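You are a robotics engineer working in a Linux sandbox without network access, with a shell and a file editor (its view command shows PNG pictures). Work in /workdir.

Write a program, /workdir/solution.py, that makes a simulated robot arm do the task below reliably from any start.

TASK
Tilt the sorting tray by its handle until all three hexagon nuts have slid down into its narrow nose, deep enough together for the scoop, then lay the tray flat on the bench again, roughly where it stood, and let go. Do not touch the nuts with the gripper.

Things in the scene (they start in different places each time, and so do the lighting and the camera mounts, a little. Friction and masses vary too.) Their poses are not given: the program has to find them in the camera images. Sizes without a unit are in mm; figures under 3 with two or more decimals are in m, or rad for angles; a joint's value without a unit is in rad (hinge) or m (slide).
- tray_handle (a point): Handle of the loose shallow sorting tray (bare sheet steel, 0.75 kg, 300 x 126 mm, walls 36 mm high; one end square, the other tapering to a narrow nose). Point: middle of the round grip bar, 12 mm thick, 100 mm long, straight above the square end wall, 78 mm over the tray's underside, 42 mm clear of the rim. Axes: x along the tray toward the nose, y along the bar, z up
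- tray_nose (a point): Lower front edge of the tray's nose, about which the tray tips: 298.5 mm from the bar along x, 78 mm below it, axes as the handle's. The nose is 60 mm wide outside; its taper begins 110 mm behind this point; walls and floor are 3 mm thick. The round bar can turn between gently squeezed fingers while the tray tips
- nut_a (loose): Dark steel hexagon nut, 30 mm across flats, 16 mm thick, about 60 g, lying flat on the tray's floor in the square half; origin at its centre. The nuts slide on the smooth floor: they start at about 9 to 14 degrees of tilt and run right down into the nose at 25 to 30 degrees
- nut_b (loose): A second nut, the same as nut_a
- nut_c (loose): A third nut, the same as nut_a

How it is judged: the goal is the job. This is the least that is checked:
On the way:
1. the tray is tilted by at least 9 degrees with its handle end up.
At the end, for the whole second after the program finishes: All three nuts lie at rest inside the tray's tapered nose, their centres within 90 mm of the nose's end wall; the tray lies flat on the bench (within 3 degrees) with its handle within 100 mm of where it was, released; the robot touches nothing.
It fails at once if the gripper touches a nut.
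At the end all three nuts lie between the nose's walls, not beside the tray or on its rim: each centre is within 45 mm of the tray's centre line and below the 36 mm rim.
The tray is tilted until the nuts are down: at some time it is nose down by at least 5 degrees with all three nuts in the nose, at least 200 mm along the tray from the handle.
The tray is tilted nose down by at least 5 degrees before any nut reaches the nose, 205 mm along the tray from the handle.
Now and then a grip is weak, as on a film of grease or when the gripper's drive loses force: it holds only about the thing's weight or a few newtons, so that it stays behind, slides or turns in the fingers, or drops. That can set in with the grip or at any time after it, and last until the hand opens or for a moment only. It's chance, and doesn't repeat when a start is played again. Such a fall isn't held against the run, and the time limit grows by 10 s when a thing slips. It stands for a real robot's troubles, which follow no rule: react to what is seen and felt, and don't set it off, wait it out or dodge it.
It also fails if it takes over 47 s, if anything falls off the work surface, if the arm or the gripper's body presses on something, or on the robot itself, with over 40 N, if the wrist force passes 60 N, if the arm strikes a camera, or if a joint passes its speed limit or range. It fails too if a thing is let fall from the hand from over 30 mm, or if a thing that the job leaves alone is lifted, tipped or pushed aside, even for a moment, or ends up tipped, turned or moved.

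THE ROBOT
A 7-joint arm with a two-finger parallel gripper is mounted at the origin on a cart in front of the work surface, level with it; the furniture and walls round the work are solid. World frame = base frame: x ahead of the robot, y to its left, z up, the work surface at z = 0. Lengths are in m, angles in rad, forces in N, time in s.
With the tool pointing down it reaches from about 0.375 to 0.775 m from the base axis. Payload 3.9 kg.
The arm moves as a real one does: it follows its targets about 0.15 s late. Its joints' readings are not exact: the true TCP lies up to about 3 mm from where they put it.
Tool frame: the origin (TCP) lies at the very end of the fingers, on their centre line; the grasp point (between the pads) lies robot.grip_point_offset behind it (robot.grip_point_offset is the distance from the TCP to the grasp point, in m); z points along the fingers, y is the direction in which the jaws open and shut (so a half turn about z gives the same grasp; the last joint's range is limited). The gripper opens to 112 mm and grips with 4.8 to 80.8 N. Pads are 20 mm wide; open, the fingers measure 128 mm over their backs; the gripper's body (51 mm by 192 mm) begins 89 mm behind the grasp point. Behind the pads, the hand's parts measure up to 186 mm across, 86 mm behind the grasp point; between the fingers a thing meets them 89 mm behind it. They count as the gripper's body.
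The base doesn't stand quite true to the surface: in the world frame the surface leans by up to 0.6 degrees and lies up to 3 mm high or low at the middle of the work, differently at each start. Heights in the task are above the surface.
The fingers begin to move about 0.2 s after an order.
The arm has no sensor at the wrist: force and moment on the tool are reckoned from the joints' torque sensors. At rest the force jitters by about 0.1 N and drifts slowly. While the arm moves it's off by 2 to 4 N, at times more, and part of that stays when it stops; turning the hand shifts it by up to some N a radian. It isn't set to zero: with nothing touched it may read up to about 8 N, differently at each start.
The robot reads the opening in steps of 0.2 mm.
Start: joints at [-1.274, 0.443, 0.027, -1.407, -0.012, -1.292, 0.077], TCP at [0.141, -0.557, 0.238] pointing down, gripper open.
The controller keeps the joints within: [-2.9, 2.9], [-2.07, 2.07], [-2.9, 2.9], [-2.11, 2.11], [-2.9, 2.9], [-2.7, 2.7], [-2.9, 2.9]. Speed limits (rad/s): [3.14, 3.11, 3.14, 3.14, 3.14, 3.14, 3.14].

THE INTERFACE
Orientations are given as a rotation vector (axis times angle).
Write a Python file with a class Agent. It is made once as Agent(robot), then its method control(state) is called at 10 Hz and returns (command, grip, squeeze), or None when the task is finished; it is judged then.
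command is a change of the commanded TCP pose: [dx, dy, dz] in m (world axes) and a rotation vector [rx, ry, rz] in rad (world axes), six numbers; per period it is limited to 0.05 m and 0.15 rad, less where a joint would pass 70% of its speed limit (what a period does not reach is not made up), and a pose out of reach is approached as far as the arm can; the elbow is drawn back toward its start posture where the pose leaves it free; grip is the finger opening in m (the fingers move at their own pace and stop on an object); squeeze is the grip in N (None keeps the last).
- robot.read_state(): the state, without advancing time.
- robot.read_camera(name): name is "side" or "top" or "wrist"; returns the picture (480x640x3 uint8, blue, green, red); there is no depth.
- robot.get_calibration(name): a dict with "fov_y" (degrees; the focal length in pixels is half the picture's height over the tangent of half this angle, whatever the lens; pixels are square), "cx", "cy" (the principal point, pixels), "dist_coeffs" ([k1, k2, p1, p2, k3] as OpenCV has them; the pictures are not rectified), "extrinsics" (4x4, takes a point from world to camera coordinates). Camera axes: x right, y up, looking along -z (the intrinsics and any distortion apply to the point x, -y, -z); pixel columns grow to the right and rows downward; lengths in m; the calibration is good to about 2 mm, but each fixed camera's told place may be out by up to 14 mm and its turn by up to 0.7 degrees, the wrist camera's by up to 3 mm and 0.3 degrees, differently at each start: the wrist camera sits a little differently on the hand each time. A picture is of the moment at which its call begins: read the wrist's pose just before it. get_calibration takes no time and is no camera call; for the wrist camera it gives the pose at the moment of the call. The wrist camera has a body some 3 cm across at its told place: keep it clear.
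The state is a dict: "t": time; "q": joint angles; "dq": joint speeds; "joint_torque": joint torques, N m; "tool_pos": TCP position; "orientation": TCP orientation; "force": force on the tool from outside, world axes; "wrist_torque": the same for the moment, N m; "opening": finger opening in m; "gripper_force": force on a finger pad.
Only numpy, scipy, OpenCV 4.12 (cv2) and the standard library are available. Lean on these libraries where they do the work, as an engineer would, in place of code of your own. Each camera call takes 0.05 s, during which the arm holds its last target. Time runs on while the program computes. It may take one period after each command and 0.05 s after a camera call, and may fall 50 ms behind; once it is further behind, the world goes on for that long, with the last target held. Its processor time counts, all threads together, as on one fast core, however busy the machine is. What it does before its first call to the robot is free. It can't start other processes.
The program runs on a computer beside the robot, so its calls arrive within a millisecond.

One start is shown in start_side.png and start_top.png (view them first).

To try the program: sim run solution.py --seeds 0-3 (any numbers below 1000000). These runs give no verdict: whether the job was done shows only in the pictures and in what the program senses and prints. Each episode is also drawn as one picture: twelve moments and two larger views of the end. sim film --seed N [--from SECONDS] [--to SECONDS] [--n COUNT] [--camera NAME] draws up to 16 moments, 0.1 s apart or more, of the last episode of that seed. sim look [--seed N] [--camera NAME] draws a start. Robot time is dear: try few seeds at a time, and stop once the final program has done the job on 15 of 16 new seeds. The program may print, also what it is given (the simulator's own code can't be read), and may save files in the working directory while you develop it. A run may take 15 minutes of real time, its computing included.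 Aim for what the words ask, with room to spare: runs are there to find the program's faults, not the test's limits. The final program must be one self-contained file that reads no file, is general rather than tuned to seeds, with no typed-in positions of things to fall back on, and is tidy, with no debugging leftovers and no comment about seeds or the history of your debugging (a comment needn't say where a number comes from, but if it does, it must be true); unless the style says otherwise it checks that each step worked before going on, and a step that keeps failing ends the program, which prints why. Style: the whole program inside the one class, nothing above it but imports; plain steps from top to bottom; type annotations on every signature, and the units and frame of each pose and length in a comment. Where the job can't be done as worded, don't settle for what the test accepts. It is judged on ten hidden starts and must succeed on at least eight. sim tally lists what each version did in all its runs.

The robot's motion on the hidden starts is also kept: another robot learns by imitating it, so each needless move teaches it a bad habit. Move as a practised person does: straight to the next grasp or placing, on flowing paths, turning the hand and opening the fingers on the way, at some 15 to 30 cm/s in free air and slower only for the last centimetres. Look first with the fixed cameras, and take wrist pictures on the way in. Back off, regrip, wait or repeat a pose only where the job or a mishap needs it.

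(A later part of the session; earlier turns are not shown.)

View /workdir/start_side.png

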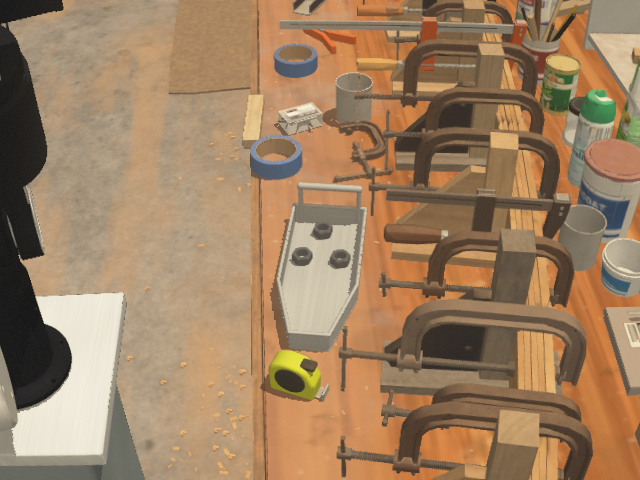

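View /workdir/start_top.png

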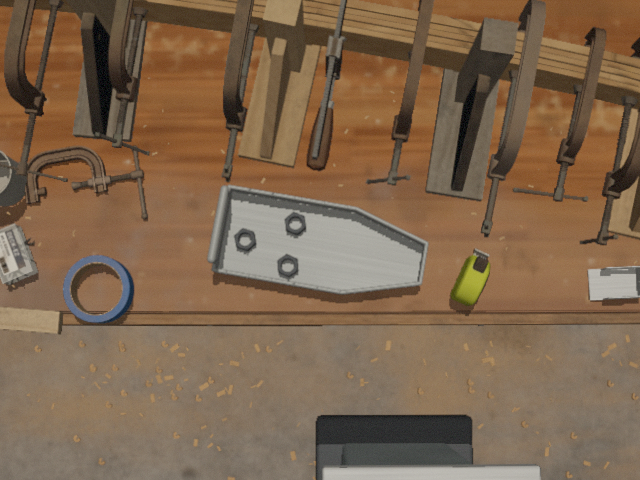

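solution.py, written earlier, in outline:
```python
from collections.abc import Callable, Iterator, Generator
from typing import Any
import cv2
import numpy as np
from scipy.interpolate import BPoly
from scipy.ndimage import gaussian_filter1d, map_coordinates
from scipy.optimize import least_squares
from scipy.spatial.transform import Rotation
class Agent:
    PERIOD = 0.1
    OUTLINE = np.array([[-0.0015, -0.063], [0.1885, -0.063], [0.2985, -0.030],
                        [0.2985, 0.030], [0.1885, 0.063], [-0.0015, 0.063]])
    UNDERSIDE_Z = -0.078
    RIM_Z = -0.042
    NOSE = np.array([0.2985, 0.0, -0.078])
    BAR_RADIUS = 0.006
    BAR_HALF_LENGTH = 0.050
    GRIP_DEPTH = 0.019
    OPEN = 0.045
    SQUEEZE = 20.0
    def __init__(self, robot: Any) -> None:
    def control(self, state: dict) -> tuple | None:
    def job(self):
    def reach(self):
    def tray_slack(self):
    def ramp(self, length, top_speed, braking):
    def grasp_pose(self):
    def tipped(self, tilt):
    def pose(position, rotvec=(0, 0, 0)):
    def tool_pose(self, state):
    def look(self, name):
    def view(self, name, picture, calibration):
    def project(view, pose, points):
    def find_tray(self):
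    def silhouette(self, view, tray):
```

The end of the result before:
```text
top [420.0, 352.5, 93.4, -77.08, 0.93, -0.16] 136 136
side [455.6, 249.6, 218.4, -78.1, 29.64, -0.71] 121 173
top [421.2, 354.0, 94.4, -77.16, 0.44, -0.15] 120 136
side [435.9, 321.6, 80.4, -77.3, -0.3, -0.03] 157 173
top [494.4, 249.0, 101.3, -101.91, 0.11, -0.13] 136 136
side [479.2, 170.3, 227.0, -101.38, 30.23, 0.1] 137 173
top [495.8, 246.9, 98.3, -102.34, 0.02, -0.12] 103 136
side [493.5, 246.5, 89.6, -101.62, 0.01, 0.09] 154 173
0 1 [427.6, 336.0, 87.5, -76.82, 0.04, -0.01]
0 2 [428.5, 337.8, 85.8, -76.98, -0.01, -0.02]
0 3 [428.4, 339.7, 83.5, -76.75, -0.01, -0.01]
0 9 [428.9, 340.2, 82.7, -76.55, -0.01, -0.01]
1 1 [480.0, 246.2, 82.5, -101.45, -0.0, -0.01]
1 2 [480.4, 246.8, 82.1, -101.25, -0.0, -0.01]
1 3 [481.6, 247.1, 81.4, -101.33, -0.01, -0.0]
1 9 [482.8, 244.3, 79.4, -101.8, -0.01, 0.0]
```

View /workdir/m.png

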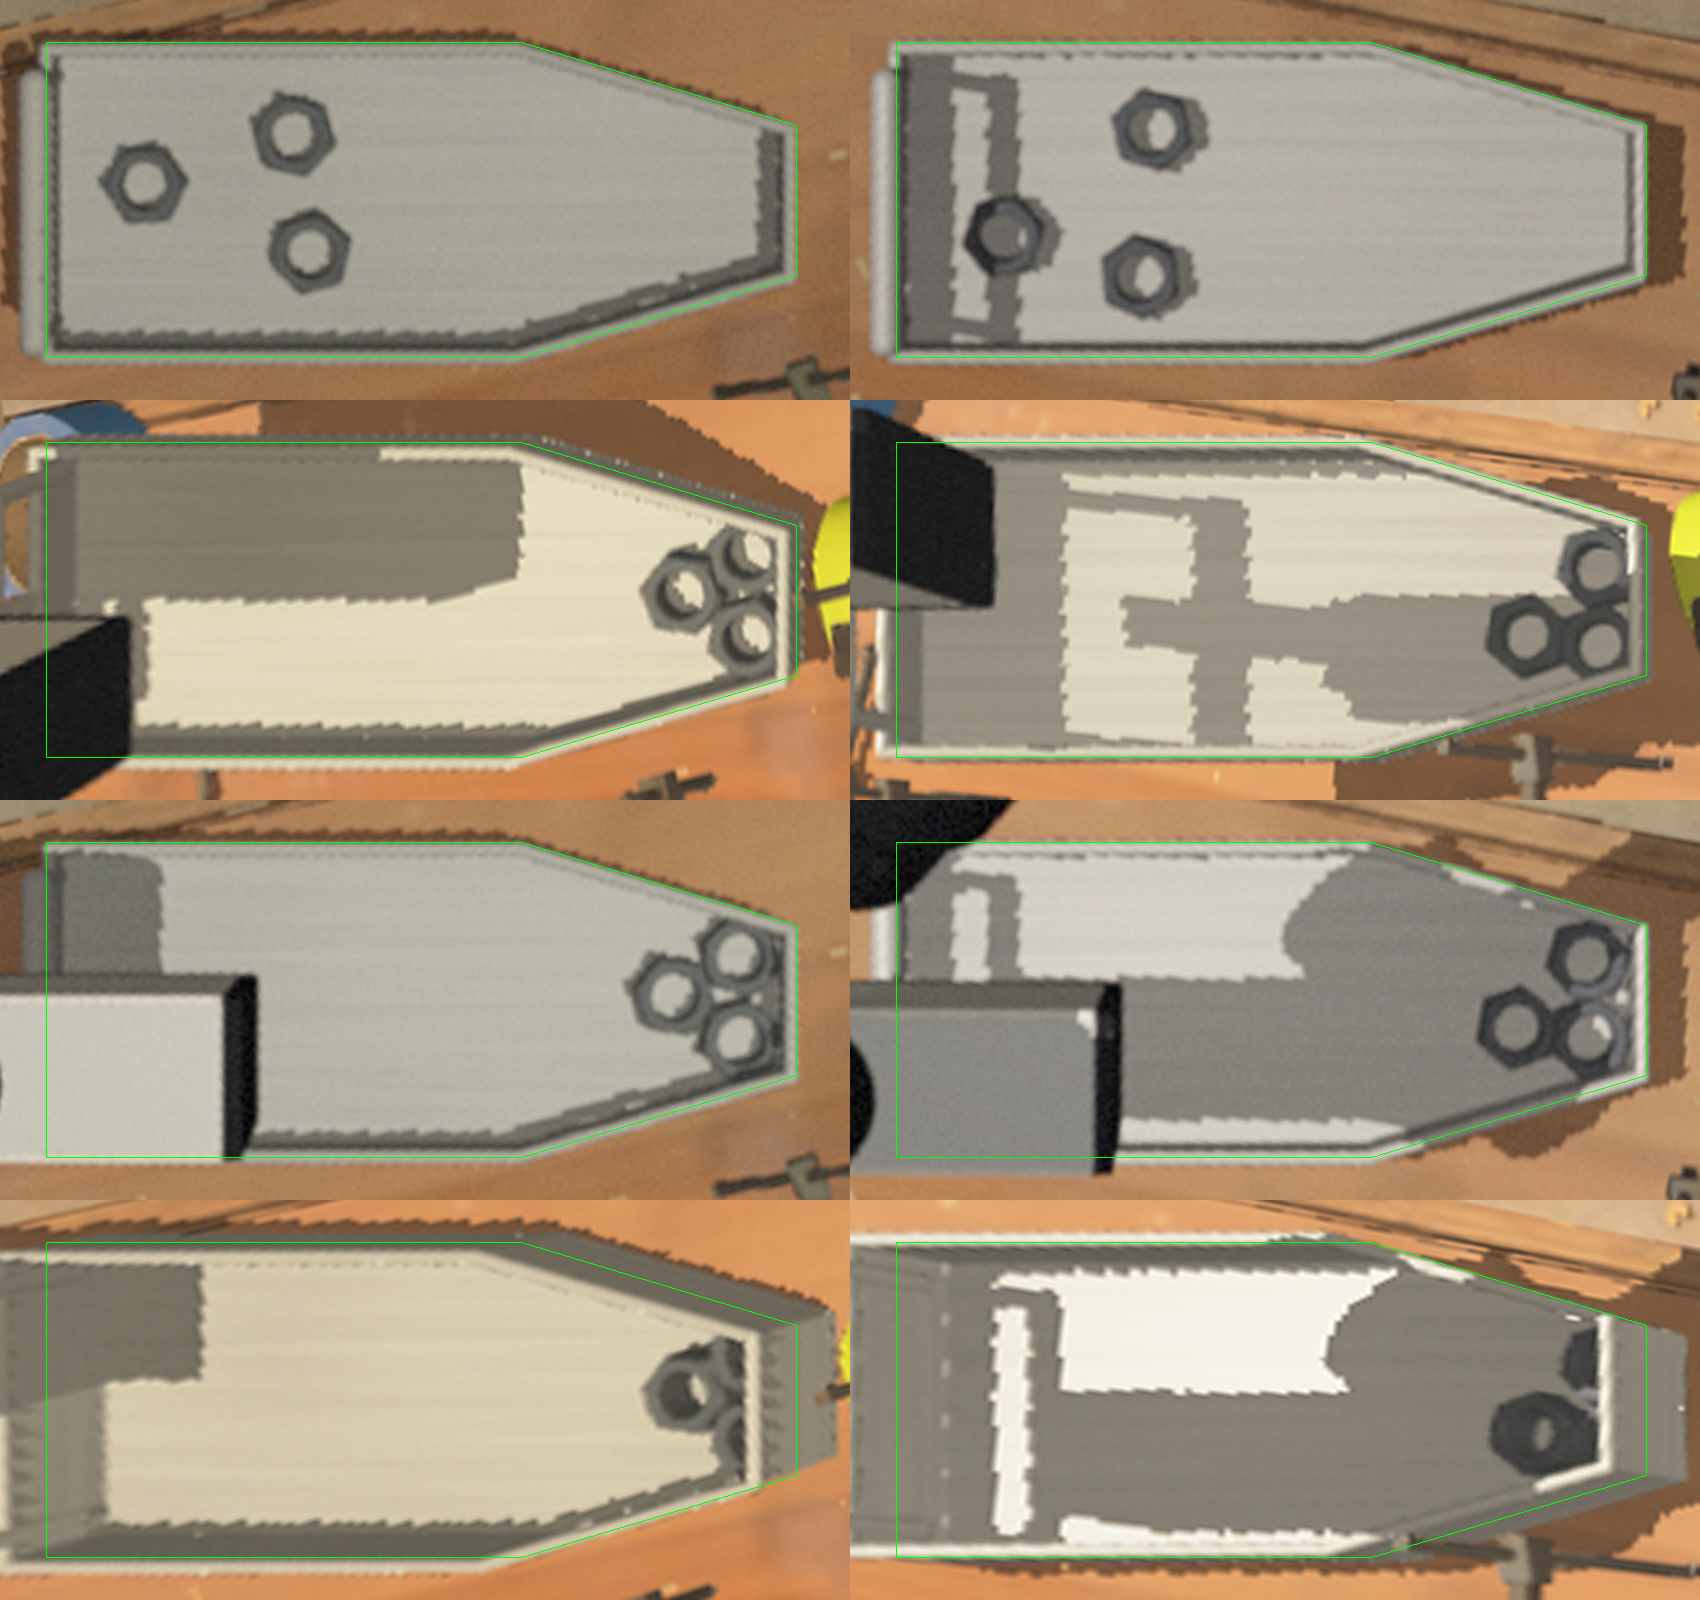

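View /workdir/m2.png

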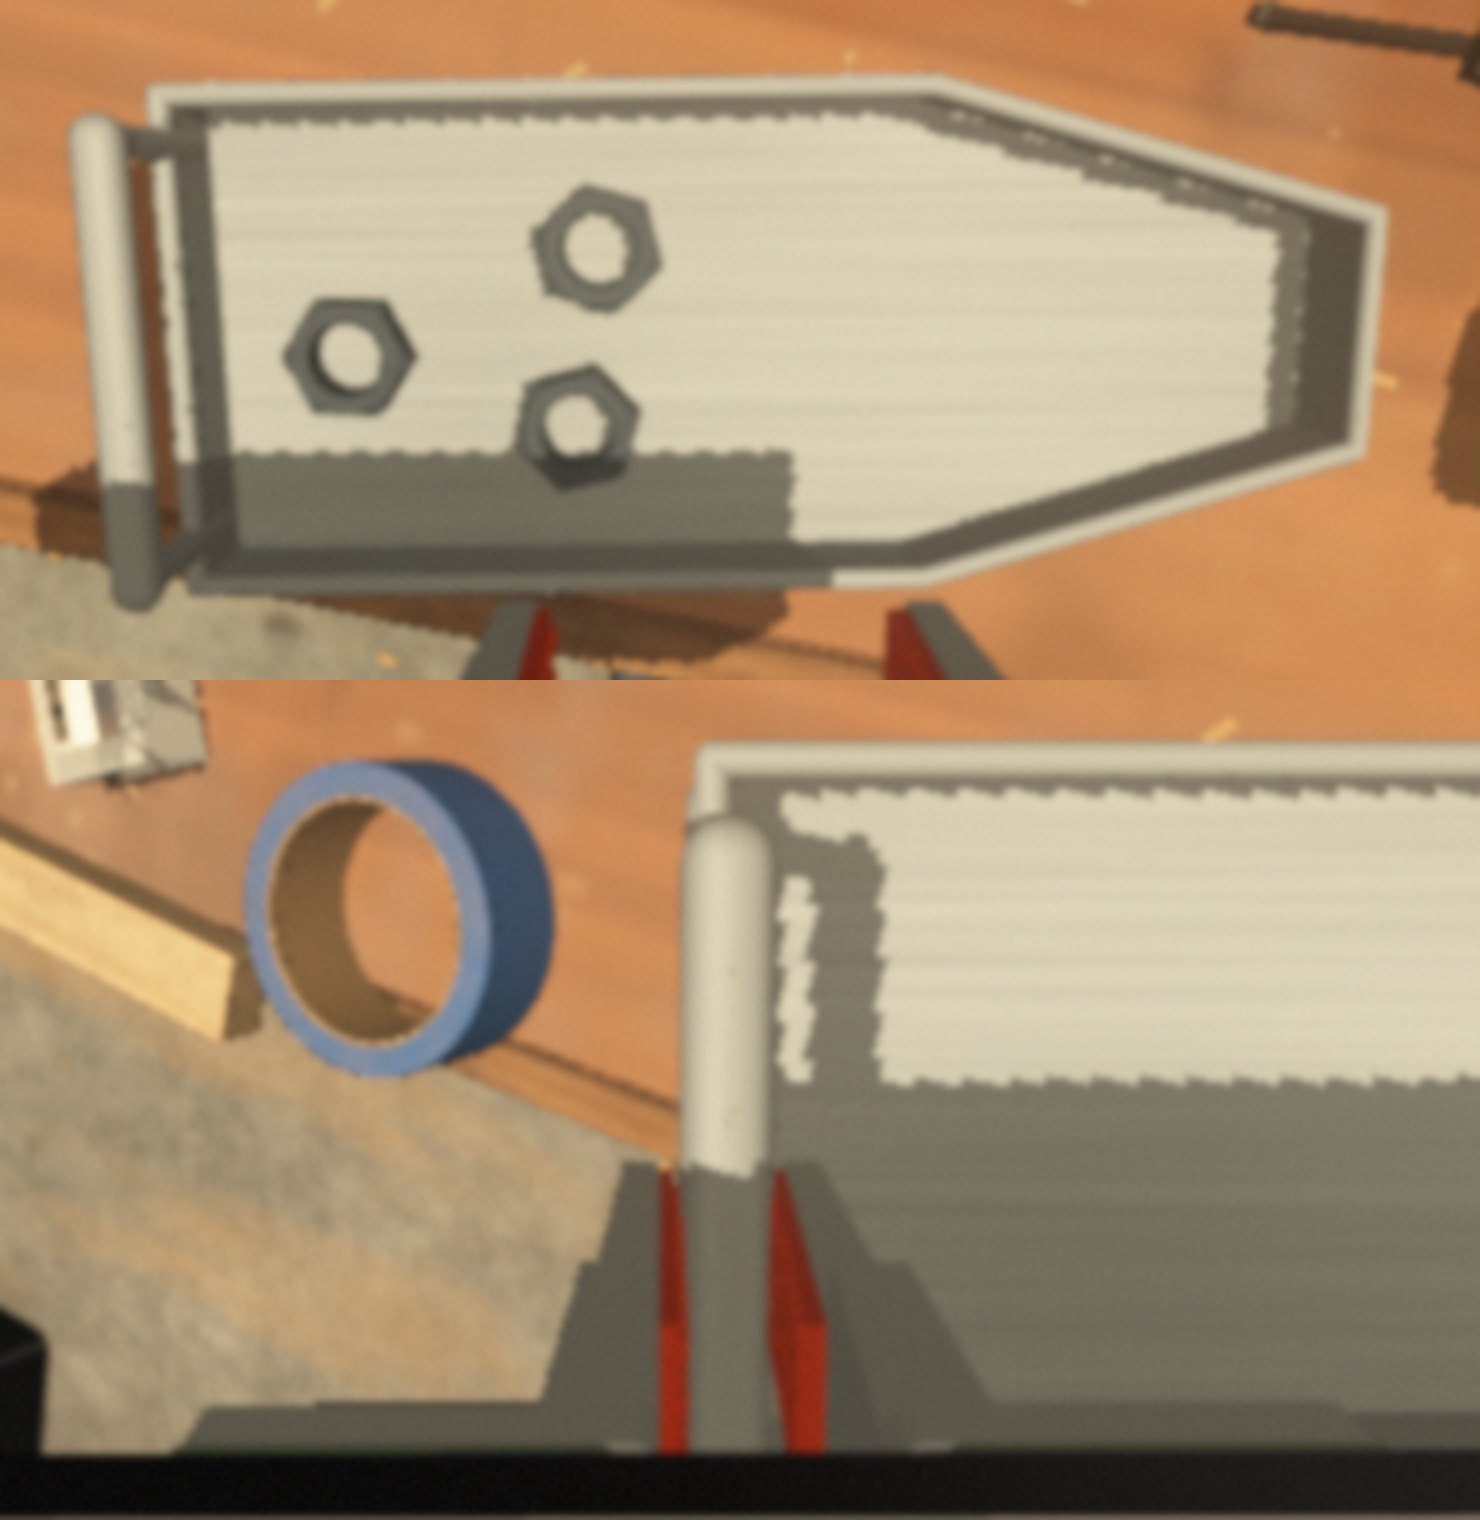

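```bash
cd /workdir; cat > solution.py <<'E'
from collections.abc import Iterator
from typing import Any

import cv2
import numpy as np
from numpy.typing import ArrayLike
from scipy.interpolate import BPoly
from scipy.ndimage import gaussian_filter1d, map_coordinates
from scipy.spatial.transform import Rotation


class Agent:
    """Tips the sorting tray about its nose until the nuts are down, then lays it flat and lets go.

    Lengths are in m, angles in rad, forces in N, times in s. A pose is a 4x4 matrix, in the world
    frame unless said otherwise. The tray frame has its origin in the middle of the grip bar, x toward
    the nose, y along the bar and z up. Steps that move the arm are generators which yield one TCP
    pose (world frame) per period; a step that did not work raises RuntimeError.
    """

    # The tray's shape, in m, tray frame. OUTLINE holds the corners (x, y) of the walls' outside.
    OUTLINE = np.array([[-0.0015, -0.063], [0.1885, -0.063], [0.2985, -0.030],
                        [0.2985, 0.030], [0.1885, 0.063], [-0.0015, 0.063]])
    UNDERSIDE_Z = -0.078
    RIM_Z = -0.042
    RIM_BEAD = 0.001                        # m by which the rolled rim stands out from the walls
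    BAR_RADIUS = 0.006
    BAR_HALF_LENGTH = 0.050
    NOSE = np.array([0.2985, 0.0, -0.078])  # the edge about which the tray tips
    NUT_TOP_Z = -0.059
    NUT_DOWN_X = 0.2135                     # a nut whose centre is beyond this is deep enough

    PERIOD = 0.1                            # s
    ATTEMPTS = 4
    TILTS = np.radians([30, 34, 38])        # rad, nose down; the steeper ones only if a nut hangs back
    GRIP_DEPTH = 0.021                      # m from the bar's axis down to the fingertips, tray frame
    HOVER = 0.065                           # m above the grasp (world z) at which the hand is clear
    OPEN = 0.045                            # m between the fingers around the bar
    SQUEEZE = 15.0                          # N

    # How far each camera's fit may move the tray from its guess: x, y, z in m and turns about them in
    # rad, tray frame. The top camera sees the tray on the bench only, so it leaves height and tilt alone.
    SLACK = {"top": np.array([0.02, 0.02, 1e-5, 1e-5, 1e-5, 0.05]),
             "wrist": np.array([0.02, 0.02, 0.002, 0.001, 0.001, 0.03]),
             "side": np.array([0.02, 0.02, 0.02, 0.01, 0.03, 0.03])}

    def __init__(self, robot: Any) -> None:
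        self.robot = robot
        self.state = robot.read_state()
        self.target = self.tool_pose()      # commanded TCP pose, world frame
        self.grip = self.state["opening"]   # commanded opening, m
        self.tray = np.eye(4)               # pose of the tray lying flat, world frame
        self.tilt = 0.0                     # commanded tilt of the held tray, rad, nose down
        self.free_force = 0.0               # force reading with nothing held, N, world z
        self.steps = self.job()

    def control(self, state: dict) -> tuple[np.ndarray, float, float] | None:
        """Turns the job's next TCP pose into a command that is within one period's limits."""
        self.state = state
        goal = next(self.steps, None)
        if goal is None:
            return None
        command = self.difference(goal, self.target)
        command /= max(1.0, np.linalg.norm(command[:3]) / 0.048, np.linalg.norm(command[3:]) / 0.14)
        self.target = self.displaced(self.target, command)
        return command, self.grip, self.SQUEEZE

    # ---------------------------------------------------------------- the job

    def job(self) -> Iterator[np.ndarray]:
        """Finds the tray, then grasps, tilts, lays down and lets go until the nuts are seen to be down."""
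        view = self.look("top")
        from_top = self.fit_tray(view, self.search_tray(view))  # world frame, with that camera's error
        if from_top is None:
            print("Stopped: the top camera does not show the tray.")
            return
        self.tray = from_top

        for _ in range(self.ATTEMPTS):
            try:
                yield from self.reach_handle()
                yield from self.grasp_handle()
                yield from self.tilt_until_nuts_are_down()
                yield from self.lay_flat()
            except RuntimeError as mishap:
                print(f"Mishap: {mishap}.")
            yield from self.let_go()

            view = self.look("top")
            now = self.fit_tray(view, from_top)  # world frame, with the same error as from_top
            if now is None:
                trouble = "the top camera no longer shows the tray"
                continue
            self.tray = now @ np.linalg.inv(from_top) @ self.tray
            from_top = now
            down = int(np.sum(self.find_nuts(view, now) >= self.NUT_DOWN_X))
            if down == 3:
                print("Done: the three nuts lie in the nose and the tray is back on the bench.")
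                return
            trouble = f"only {down} of the three nuts can be seen deep in the nose"
        print(f"Stopped after {self.ATTEMPTS} attempts: {trouble}.")

    def reach_handle(self) -> Iterator[np.ndarray]:
        """Sweeps round the base and down onto the bar, correcting the aim from wrist pictures."""
        start, aim = self.target, self.grasp_pose()  # TCP poses, world frame
        first, last = start[:3, 3], aim[:3, 3]       # m, world frame
        above = np.array([*last[:2], first[2]])      # m, world frame: over the bar at the starting height
        bulge = (first + above) / 2                  # m, world frame: pushed out to stay clear of the base
        bulge[:2] *= (np.linalg.norm(first[:2]) + np.linalg.norm(last[:2])) / 2 / np.linalg.norm(bulge[:2])
        curve = BPoly(np.array([first, bulge, above, (above + last) / 2, last])[:, None], [0, 1])
        knots = np.linspace(0, 1, 200)
        arc = np.r_[0, np.cumsum(np.linalg.norm(np.diff(curve(knots), axis=0), axis=1))]  # m along the curve
        turn = self.difference(aim, start)[3:]       # rad, world axes

        self.grip = self.OPEN
        looks = [0.24, 0.11]                         # m of path left at which a picture is taken
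        sighted = False
        correction = np.zeros(6)                     # m and rad, world axes
        for done in self.ramp(arc[-1], speed=0.28, braking=0.25):
            left = arc[-1] - done                    # m
            if looks and left < looks[0]:
                looks = [mark for mark in looks if mark <= left]
                seen = self.fit_tray(self.look("wrist"), self.tray)  # world frame
                if seen is not None:
                    self.tray, sighted = seen, True
                elif not looks and not sighted:
                    raise RuntimeError("the wrist camera does not show the tray")
            correction += (self.difference(self.grasp_pose(), aim) - correction) * (0.4 if left else 1.0)
            share = min(1.0, done / (0.8 * arc[-1]))
            planned = np.r_[curve(np.interp(done, arc, knots)) - first, turn * share ** 2 * (3 - 2 * share)]
            yield self.displaced(self.displaced(start, planned), correction)

    def grasp_handle(self) -> Iterator[np.ndarray]:
        """Shuts the fingers and checks that they are squeezing something as thick as the bar."""
        self.grip, self.tilt = 0.0, 0.0
        for _ in range(12):
            yield self.target
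            opening = self.state["opening"]  # m
            if opening > 0.02:
                self.free_force = self.state["force"][2]
            elif abs(opening - 2 * self.BAR_RADIUS) < 0.003 and self.state["gripper_force"] > 0.6 * self.SQUEEZE:
                return
        raise RuntimeError("the fingers got no firm hold of the bar")

    def tilt_until_nuts_are_down(self) -> Iterator[np.ndarray]:
        """Raises the bar on its arc about the nose, and higher if the side camera shows a nut hanging back."""
        for tilt in self.TILTS:
            yield from self.swing(tilt, speed=0.10)
            for _ in range(2):  # the arm catches up with its target
                yield self.target
                self.check_hold()
            view = self.look("side")
            seen = self.fit_tray(view, self.tipped(tilt))  # world frame, with that camera's error
            if seen is None or np.all(self.find_nuts(view, seen) >= self.NUT_DOWN_X):
                return

    def lay_flat(self) -> Iterator[np.ndarray]:
        """Lowers the bar on the same arc until the bench carries the tray.

        If the bar has slid toward the fingertips the tray lands early, which is felt.
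        """
        grasp_height = self.grasp_pose()[2, 3]  # m, world z
        for goal in self.swing(-0.005, speed=0.15):
            near = self.state["tool_pos"][2] < grasp_height + self.GRIP_DEPTH + 0.004
            if near and self.state["force"][2] > self.free_force + 4.0:
                yield self.tool_pose()
                return
            yield goal

    def let_go(self) -> Iterator[np.ndarray]:
        """Opens the fingers and takes the hand to just above the bar, pointing down."""
        self.grip = self.OPEN
        for _ in range(15):
            yield self.target
            if self.state["opening"] > 0.017:
                break
        start = self.target                                          # TCP pose, world frame
        hover = self.pose([0, 0, self.HOVER]) @ self.grasp_pose()    # TCP pose, world frame
        way = self.difference(hover, start)                          # m and rad, world axes
        length = max(np.linalg.norm(way[:3]), 0.3 * np.linalg.norm(way[3:]))  # m; turns count at 0.3 m radius
        for done in self.ramp(length, speed=0.2, braking=0.5):
            yield self.displaced(start, way * done / length)
        yield self.target

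    # ---------------------------------------------------------------- motion

    def swing(self, tilt: float, speed: float) -> Iterator[np.ndarray]:
        """Turns hand and tray together about the nose to a tilt (rad), the bar moving at a speed (m/s)."""
        start = self.tilt                                          # rad
        hand = np.linalg.inv(self.tray) @ self.grasp_pose()        # TCP pose, tray frame
        length = abs(tilt - start) * np.linalg.norm(self.NOSE)     # m along the bar's arc
        for done in self.ramp(length, speed, braking=0.18):
            self.tilt = start + (tilt - start) * done / length
            yield self.tipped(self.tilt) @ hand
            self.check_hold()

    def check_hold(self) -> None:
        """Fingers that have shut to less than half the bar's thickness have lost it."""
        if self.state["opening"] < self.BAR_RADIUS:
            raise RuntimeError("the bar slipped out of the fingers")

    def ramp(self, length: float, speed: float, braking: float) -> Iterator[float]:
        """Yields the distance covered (m) along a path (m), given top speed (m/s) and braking (m/s^2)."""
        done = pace = 0.0  # m, m/s
        while done < length:
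            stopping = np.sqrt(2 * braking * (length - done)) - braking * self.PERIOD / 2  # m/s
            pace = max(0.015, min(speed, pace + 0.06, stopping))
            done = min(length, done + pace * self.PERIOD)
            yield done

    def grasp_pose(self) -> np.ndarray:
        """TCP pose (world frame) on the flat tray's bar: jaws across it, wrist camera away from the base."""
        side = np.sign(self.tray[:2, 1] @ self.tray[:2, 3])
        hand = np.array([[0, side, 0, 0], [side, 0, 0, 0], [0, 0, -1, -self.GRIP_DEPTH], [0, 0, 0, 1]])  # tray frame
        return self.tray @ hand

    def tipped(self, tilt: float) -> np.ndarray:
        """The tray's pose (world frame) when it is tipped about its nose by a tilt (rad)."""
        return self.tray @ self.pose(self.NOSE, [0, tilt, 0]) @ self.pose(-self.NOSE)

    def tool_pose(self) -> np.ndarray:
        """The measured TCP pose, world frame."""
        return self.pose(self.state["tool_pos"], self.state["orientation"])

    @staticmethod
    def pose(position: ArrayLike, rotation: ArrayLike = (0, 0, 0)) -> np.ndarray:
        """A pose from a position (m) and a rotation vector (rad), in the frame they are given in."""
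        pose = np.eye(4)
        pose[:3, :3] = Rotation.from_rotvec(rotation).as_matrix()
        pose[:3, 3] = position
        return pose

    @staticmethod
    def difference(goal: np.ndarray, start: np.ndarray) -> np.ndarray:
        """The shift (m) and rotation vector (rad), world axes, from one world pose to another."""
        turn = Rotation.from_matrix(goal[:3, :3] @ start[:3, :3].T)
        return np.r_[goal[:3, 3] - start[:3, 3], turn.as_rotvec()]

    def displaced(self, start: np.ndarray, change: np.ndarray) -> np.ndarray:
        """A world pose after a shift (m) and a turn (rotation vector, rad), both in world axes."""
        turn = Rotation.from_rotvec(change[3:]) * Rotation.from_matrix(start[:3, :3])
        return self.pose(start[:3, 3] + change[:3], turn.as_rotvec())

    # ---------------------------------------------------------------- vision

    def look(self, name: str) -> dict:
        """Takes a picture. Its warmth, red against blue, is near 0 on steel and high on wood, also in shade."""
        calibration = self.robot.get_calibration(name)
        picture = self.robot.read_camera(name)
        blue, green, red = cv2.split(picture.astype(np.float32))
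        focal = picture.shape[0] / 2 / np.tan(np.radians(calibration["fov_y"]) / 2)  # pixels
        return {"name": name,
                "brightness": green,
                "warmth": cv2.GaussianBlur((red - blue) / (red + blue + 10), (0, 0), 0.8),
                "rows": 262 if name == "wrist" else 475,  # the hand fills the wrist picture below this row
                "matrix": np.array([[focal, 0, calibration["cx"]], [0, focal, calibration["cy"]], [0, 0, 1]]),
                "distortion": np.asarray(calibration["dist_coeffs"], float),
                "from_world": np.diag([1.0, -1, -1, 1]) @ calibration["extrinsics"]}  # to OpenCV's camera frame, m

    @staticmethod
    def project(view: dict, frame: np.ndarray, points: np.ndarray) -> np.ndarray:
        """Pixels (column, row) of points (m) given in a frame whose world pose is `frame`."""
        to_camera = view["from_world"] @ frame
        seen = points.reshape(-1, 3) @ to_camera[:3, :3].T + to_camera[:3, 3]  # m, camera frame
        pixels, _ = cv2.projectPoints(seen, np.zeros(3), np.zeros(3), view["matrix"], view["distortion"])
        return pixels.reshape(*points.shape[:-1], 2)

    def plan_view(self, view: dict, layer: str, frame: np.ndarray,
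                  xs: np.ndarray, ys: np.ndarray, z: float) -> np.ndarray:
        """Resamples a layer of a picture on a grid (columns xs, rows ys, height z; m) in the given frame."""
        grid = np.stack(np.broadcast_arrays(xs[None], ys[:, None], z), axis=-1)
        pixels = self.project(view, frame, grid).astype(np.float32)
        return cv2.remap(view[layer], pixels, None, cv2.INTER_LINEAR, borderMode=cv2.BORDER_REPLICATE)

    def search_tray(self, view: dict) -> np.ndarray:
        """Rough pose (world frame) of the tray: the place where its outline best parts steel from wood."""
        cell, half = 0.005, 36                # m per cell, cells from the template's middle to its border
        middle = self.OUTLINE.max(axis=0) * [0.5, 0]                     # m, tray frame
        xs, ys = np.arange(0.15, 0.95, cell), np.arange(-0.6, 0.7, cell)  # m, world frame: the bench in view
        plan = np.clip(self.plan_view(view, "warmth", np.eye(4), xs, ys, self.RIM_Z - self.UNDERSIDE_Z), 0, 0.35)
        best, tray = -np.inf, np.eye(4)
        for yaw in np.radians(np.arange(0, 360, 6)):
            turn = Rotation.from_rotvec([0, 0, yaw]).as_matrix()[:2, :2]
            corners = (self.OUTLINE - middle) @ turn.T / cell + half     # cells
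            inside = np.zeros((2 * half + 1, 2 * half + 1), np.float32)
            cv2.fillConvexPoly(inside, np.int32(corners * 16), 1.0, shift=4)
            around = cv2.dilate(inside, np.ones((7, 7))) - inside
            contrast = cv2.matchTemplate(plan, around / around.sum() - inside / inside.sum(), cv2.TM_CCORR)
            _, peak, _, (column, row) = cv2.minMaxLoc(contrast)
            if peak > best:
                place = np.array([xs[column + half], ys[row + half]]) - turn @ middle  # m, world frame
                best, tray = peak, self.pose([*place, -self.UNDERSIDE_Z], [0, 0, yaw])
        return tray

    def silhouette(self, view: dict, tray: np.ndarray) -> tuple[np.ndarray, np.ndarray]:
        """Points (m, tray frame) on the silhouette of a tray at a world pose, and outward normals in the picture."""
        rim = self.OUTLINE + self.RIM_BEAD * np.sign(self.OUTLINE - [0.2, 0])  # m, tray frame
        body = np.array([[x, y, self.UNDERSIDE_Z] for x, y in self.OUTLINE] + [[x, y, self.RIM_Z] for x, y in rim])
        eye = np.linalg.inv(view["from_world"] @ tray)[:3, 3]                  # m, tray frame
        across = np.cross(eye, [0, 1, 0])
        across *= self.BAR_RADIUS / np.linalg.norm(across)                     # m, tray frame
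        bar = np.array([side * across + [0, end * self.BAR_HALF_LENGTH, 0] for side in (-1, 1) for end in (-1, 1)])

        hulls = []
        for corners in (body, bar):
            pixels = self.project(view, tray, corners).astype(np.float32)
            order = cv2.convexHull(pixels, returnPoints=False).ravel()
            hulls.append((corners[order], pixels[order]))

        points, normals = [], []
        for (corners, pixels), (_, other_part) in zip(hulls, hulls[::-1]):
            for i in range(len(corners)):
                edge, along = corners[i] - corners[i - 1], pixels[i] - pixels[i - 1]  # m in the tray frame; pixels
                if np.linalg.norm(edge) < 0.02:
                    continue
                normal = np.array([along[1], -along[0]]) / np.linalg.norm(along)
                for share in np.linspace(0.1, 0.9, int(np.linalg.norm(edge) / 0.006)):
                    if cv2.pointPolygonTest(other_part, (pixels[i - 1] + share * along).tolist(), True) < -3:
                        points.append(corners[i - 1] + share * edge)
                        normals.append(normal)
        return np.array(points), np.array(normals)

    def fit_tray(self, view: dict, guess: np.ndarray) -> np.ndarray | None:
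        """Refines a world pose of the tray until its silhouette lies on steel-to-wood edges; None if it doesn't."""
        change = np.zeros(6)  # m and rad, in the guess's tray frame
        stiffness = np.diag((2.0 / self.SLACK[view["name"]]) ** 2)
        for reach in (44, 20, 8, 4):  # pixels searched to either side of the silhouette
            tray = guess @ self.pose(change[:3], change[3:])  # world frame
            points, normals = self.silhouette(view, tray)
            pixels = self.project(view, tray, points)
            shown = np.all((pixels > 4) & (pixels < [635, view["rows"]]), axis=1)

            # Along each normal, find the sharpest rise in warmth that begins on steel.
            offsets = np.arange(-reach - 3, reach + 3.1, 0.5)  # pixels
            lines = pixels[:, None] + normals[:, None] * offsets[:, None]
            warmth = map_coordinates(view["warmth"], [lines[..., 1], lines[..., 0]], order=1, mode="nearest")
            rise = gaussian_filter1d(np.clip(warmth, -0.05, 0.4), 2.0, axis=1, order=1)[:, 6:-6]
            rise *= (np.abs(warmth[:, :-12]) < 0.2) & (lines[:, 6:-6, 1] < view["rows"])
            found = shown & (rise.max(axis=1) > 0.012)
            if found.sum() < 20:
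                return None
            edges = pixels + normals * offsets[6 + rise.argmax(axis=1), None]

            # Linearise the misfit (pixels) and solve for the pose, weighting stray edges down step by step.
            nudged = change + np.vstack([np.zeros(6), 1e-4 * np.eye(6)])
            moved = np.array([self.project(view, guess @ self.pose(c[:3], c[3:]), points[found]) for c in nudged])
            misfits = np.sum((moved - edges[found]) * normals[found], axis=2)
            slope = (misfits[1:] - misfits[0]).T / 1e-4
            misfit, at_guess = misfits[0], misfits[0] - slope @ change
            for scale in np.geomspace(reach, reach / 5, 6):
                weighted = slope.T / (1 + (misfit / scale) ** 2) ** 2
                change = np.linalg.solve(weighted @ slope + stiffness, -weighted @ at_guess)
                misfit = at_guess + slope @ change
        if np.sum(np.abs(misfit) < 2.0) < 0.45 * shown.sum():
            return None
        return guess @ self.pose(change[:3], change[3:])

    def find_nuts(self, view: dict, tray: np.ndarray) -> np.ndarray:
        """The x (m, tray frame) of up to three nuts, seen as dark rings in a tray at a world pose."""
        cell, half = 0.0015, 10  # m per cell, cells from the template's middle to its border
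        xs, ys = np.arange(0.0, 0.305, cell), np.arange(-0.063, 0.0635, cell)  # m, tray frame
        plan = np.log(self.plan_view(view, "brightness", tray, xs, ys, self.NUT_TOP_Z) + 5)
        radius = cell * np.hypot(*np.mgrid[-half:half + 1, -half:half + 1])    # m from the nut's centre
        ring = cv2.GaussianBlur(np.float32((radius < 0.008) | (radius > 0.0165)), (0, 0), 0.8)
        likeness = cv2.matchTemplate(plan, ring, cv2.TM_CCOEFF_NORMED)
        nuts = []
        for _ in range(3):
            _, peak, _, (column, row) = cv2.minMaxLoc(likeness)
            if peak > 0.4:
                nuts.append(xs[column + half])
            cv2.circle(likeness, (column, row), round(0.024 / cell), -1.0, cv2.FILLED)
        return np.array(nuts)
E
cat > tail.py <<'E'

import pickle, os, time
Base = Agent
class Tap:
    def __init__(s,r): s.r=r
    def read_state(s): return s.r.read_state()
    def get_calibration(s,n): s.cal=s.r.get_calibration(n); return s.cal
    def read_camera(s,n): s.pic=s.r.read_camera(n); return s.pic
class Agent(Base):
    def __init__(s, robot):
        s.log=[]; s.pics=[]
        s.k=len([f for f in os.listdir('d') if f.startswith('r')])
        open(f'd/r{s.k}.pkl','wb').close()
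        super().__init__(Tap(robot))
    def save(s): pickle.dump(dict(log=s.log,pics=s.pics),open(f'd/r{s.k}.pkl','wb'))
    def look(s,n):
        v=super().look(n)
        s.pics.append(dict(name=n,pic=s.robot.pic,cal=s.robot.cal,t=s.state['t'],st=s.state,tray=s.tray.copy(),target=s.target.copy()))
        return v
    def fit_tray(s,v,g):
        T=super().fit_tray(v,g)
        s.pics[-1].update(guess=g,fit=T)
        print(s.k,round(s.state['t'],2),v['name'],None if T is None else (T[:3,3]*1000).round(1).tolist()+Rotation.from_matrix(T[:3,:3]).as_euler('ZYX',degrees=True).round(1).tolist())
        return T
    def find_nuts(s,v,T):
        x=super().find_nuts(v,T); print('   nuts',(x*1000).round()); return x
    def control(s,st):
        out=super().control(st)
        s.log.append((st,s.target.copy(),s.grip))
        if out is None: s.save()
        return s.tamper(out)
    def tamper(s,out): return out
E
cat > off.py <<'E'
import pickle,numpy as np,cv2,time
from solution import Agent
from scipy.spatial.transform import Rotation as R
np.set_printoptions(precision=4,suppress=True,linewidth=160)
cv2.setNumThreads(1)
class Rb:
    def read_state(s): return dict(tool_pos=np.zeros(3),orientation=np.zeros(3),opening=0)
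    def read_camera(s,n): return s.p['pic']
    def get_calibration(s,n): return s.p['cal']
a=Agent(Rb())
def view(p): a.robot.p=p; return a.look(p['name'])
def load(k): return pickle.load(open(f'd/r{k}.pkl','rb'))
def desc(T): return None if T is None else (T[:3,3]*1000).round(1).tolist()+R.from_matrix(T[:3,:3]).as_euler('ZYX',degrees=True).round(2).tolist()
def peaks(v,T):
    out=[];m=cv2.minMaxLoc;L=[]
    def f(x):
        r=m(x);out.append((round(r[1],2),round((r[3][0]+10)*1.5),round((r[3][1]+10)*1.5-63)));L.append(x);return r
    cv2.minMaxLoc=f;a.find_nuts(v,T);f(L[0]);cv2.minMaxLoc=m
    return out
def log(k,t0=0,t1=99):
    for st,T,g in load(k)['log']:
      if t0<=st['t']<=t1: print(f"{st['t']:.2f}",(st['tool_pos']*1000).round(1),((T[:3,3]-st['tool_pos'])*1000).round(1),st['force'].round(1),round(st['opening']*1000,1),round(st['gripper_force'],1),g)
def basin(p,g,n=30,d=.03):
    v=view(p);ref=a.fit_tray(v,g);rng=np.random.default_rng(0);res=[]
    for _ in range(n):
        an=rng.uniform(0,7);T=a.fit_tray(v,g@a.pose([d*np.cos(an),d*np.sin(an),0],[0,0,rng.uniform(-.025,.025)]))
        res.append(-1 if T is None else np.linalg.norm((np.linalg.inv(ref)@T)[:2,3])*1000)
    res=np.array(res);return 'none',int((res<0).sum()),'max',res.max().round(1)
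E
cat > t1.py <<'E'
from off import *
for k in (0,1):
    d=load(k);P=d['pics'];tr=P[-1]['tray'].copy();tr[2,3]=.078
    v=view(P[0]);t=time.time();g=a.search_tray(v);top=a.fit_tray(v,g);print(time.time()-t,desc(top),peaks(v,top))
    for i in (1,2,3,9):
        v=view(P[i]);t=time.time();T=a.fit_tray(v,tr);print(round(time.time()-t,3),desc(T),basin(P[i],tr))
    a.tray=tr;v=view(P[4]);T=a.fit_tray(v,a.tipped(.52));t=time.time();print('side',desc(T),peaks(v,T),time.time()-t,basin(P[4],T))
    v=view(P[8]);T=a.fit_tray(v,top);print('top',desc(T),peaks(v,T),basin(P[8],T))
E
python3 t1.py
```

```text
0.25106310844421387 [419.9, 354.6, 78.0, -77.1, -0.0, -0.0] [(0.92, 98, -27), (0.91, 38, -6), (0.91, 104, 21), (0.34, 285, 39)]
0.038 [426.4, 338.9, 82.0, -76.76, -0.01, -0.01] ('none', 0, 'max', np.float64(0.4))
0.042 [427.2, 339.0, 81.6, -76.81, -0.02, -0.01] ('none', 0, 'max', np.float64(0.2))
0.039 [427.4, 339.5, 81.3, -76.72, -0.02, -0.01] ('none', 0, 'max', np.float64(0.2))
0.045 [428.3, 339.8, 78.4, -76.47, -0.01, -0.01] ('none', 0, 'max', np.float64(0.1))
side [455.4, 256.5, 211.2, -77.95, 30.1, -0.62] [(0.68, 255, -4), (0.49, 280, 14), (0.41, 285, -21), (0.36, 279, 42)] 0.010550260543823242 ('none', 0, 'max', np.float64(0.8))
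top [421.3, 354.5, 78.0, -77.08, -0.0, -0.0] [(0.72, 276, -18), (0.7, 249, -3), (0.66, 276, 15), (0.32, 258, -34)] ('none', 0, 'max', np.float64(0.3))
0.18513774871826172 [495.6, 248.7, 78.0, -101.98, -0.0, -0.0] [(0.88, 98, 32), (0.85, 102, -27), (0.72, 40, 15), (0.36, 26, -36)]
0.042 [479.6, 247.4, 79.7, -101.29, -0.01, 0.0] ('none', 0, 'max', np.float64(0.4))
0.042 [480.1, 247.6, 79.8, -101.16, -0.01, 0.0] ('none', 0, 'max', np.float64(0.2))
0.04 [481.5, 247.2, 79.8, -101.51, -0.02, 0.0] ('none', 0, 'max', np.float64(0.2))
0.042 [482.0, 242.8, 77.9, -101.95, -0.01, -0.0] ('none', 0, 'max', np.float64(5.2))
side [480.0, 175.8, 221.5, -101.38, 30.28, 0.05] [(0.89, 252, 14), (0.67, 280, 16), (0.57, 280, -14), (0.48, 264, 34)] 0.009803295135498047 ('none', 0, 'max', np.float64(0.6))
top [496.7, 245.3, 78.0, -102.37, -0.0, -0.0] [(0.87, 246, 12), (0.74, 276, -16), (0.69, 276, 15), (0.39, 26, -36)] ('none', 0, 'max', np.float64(0.6))
```

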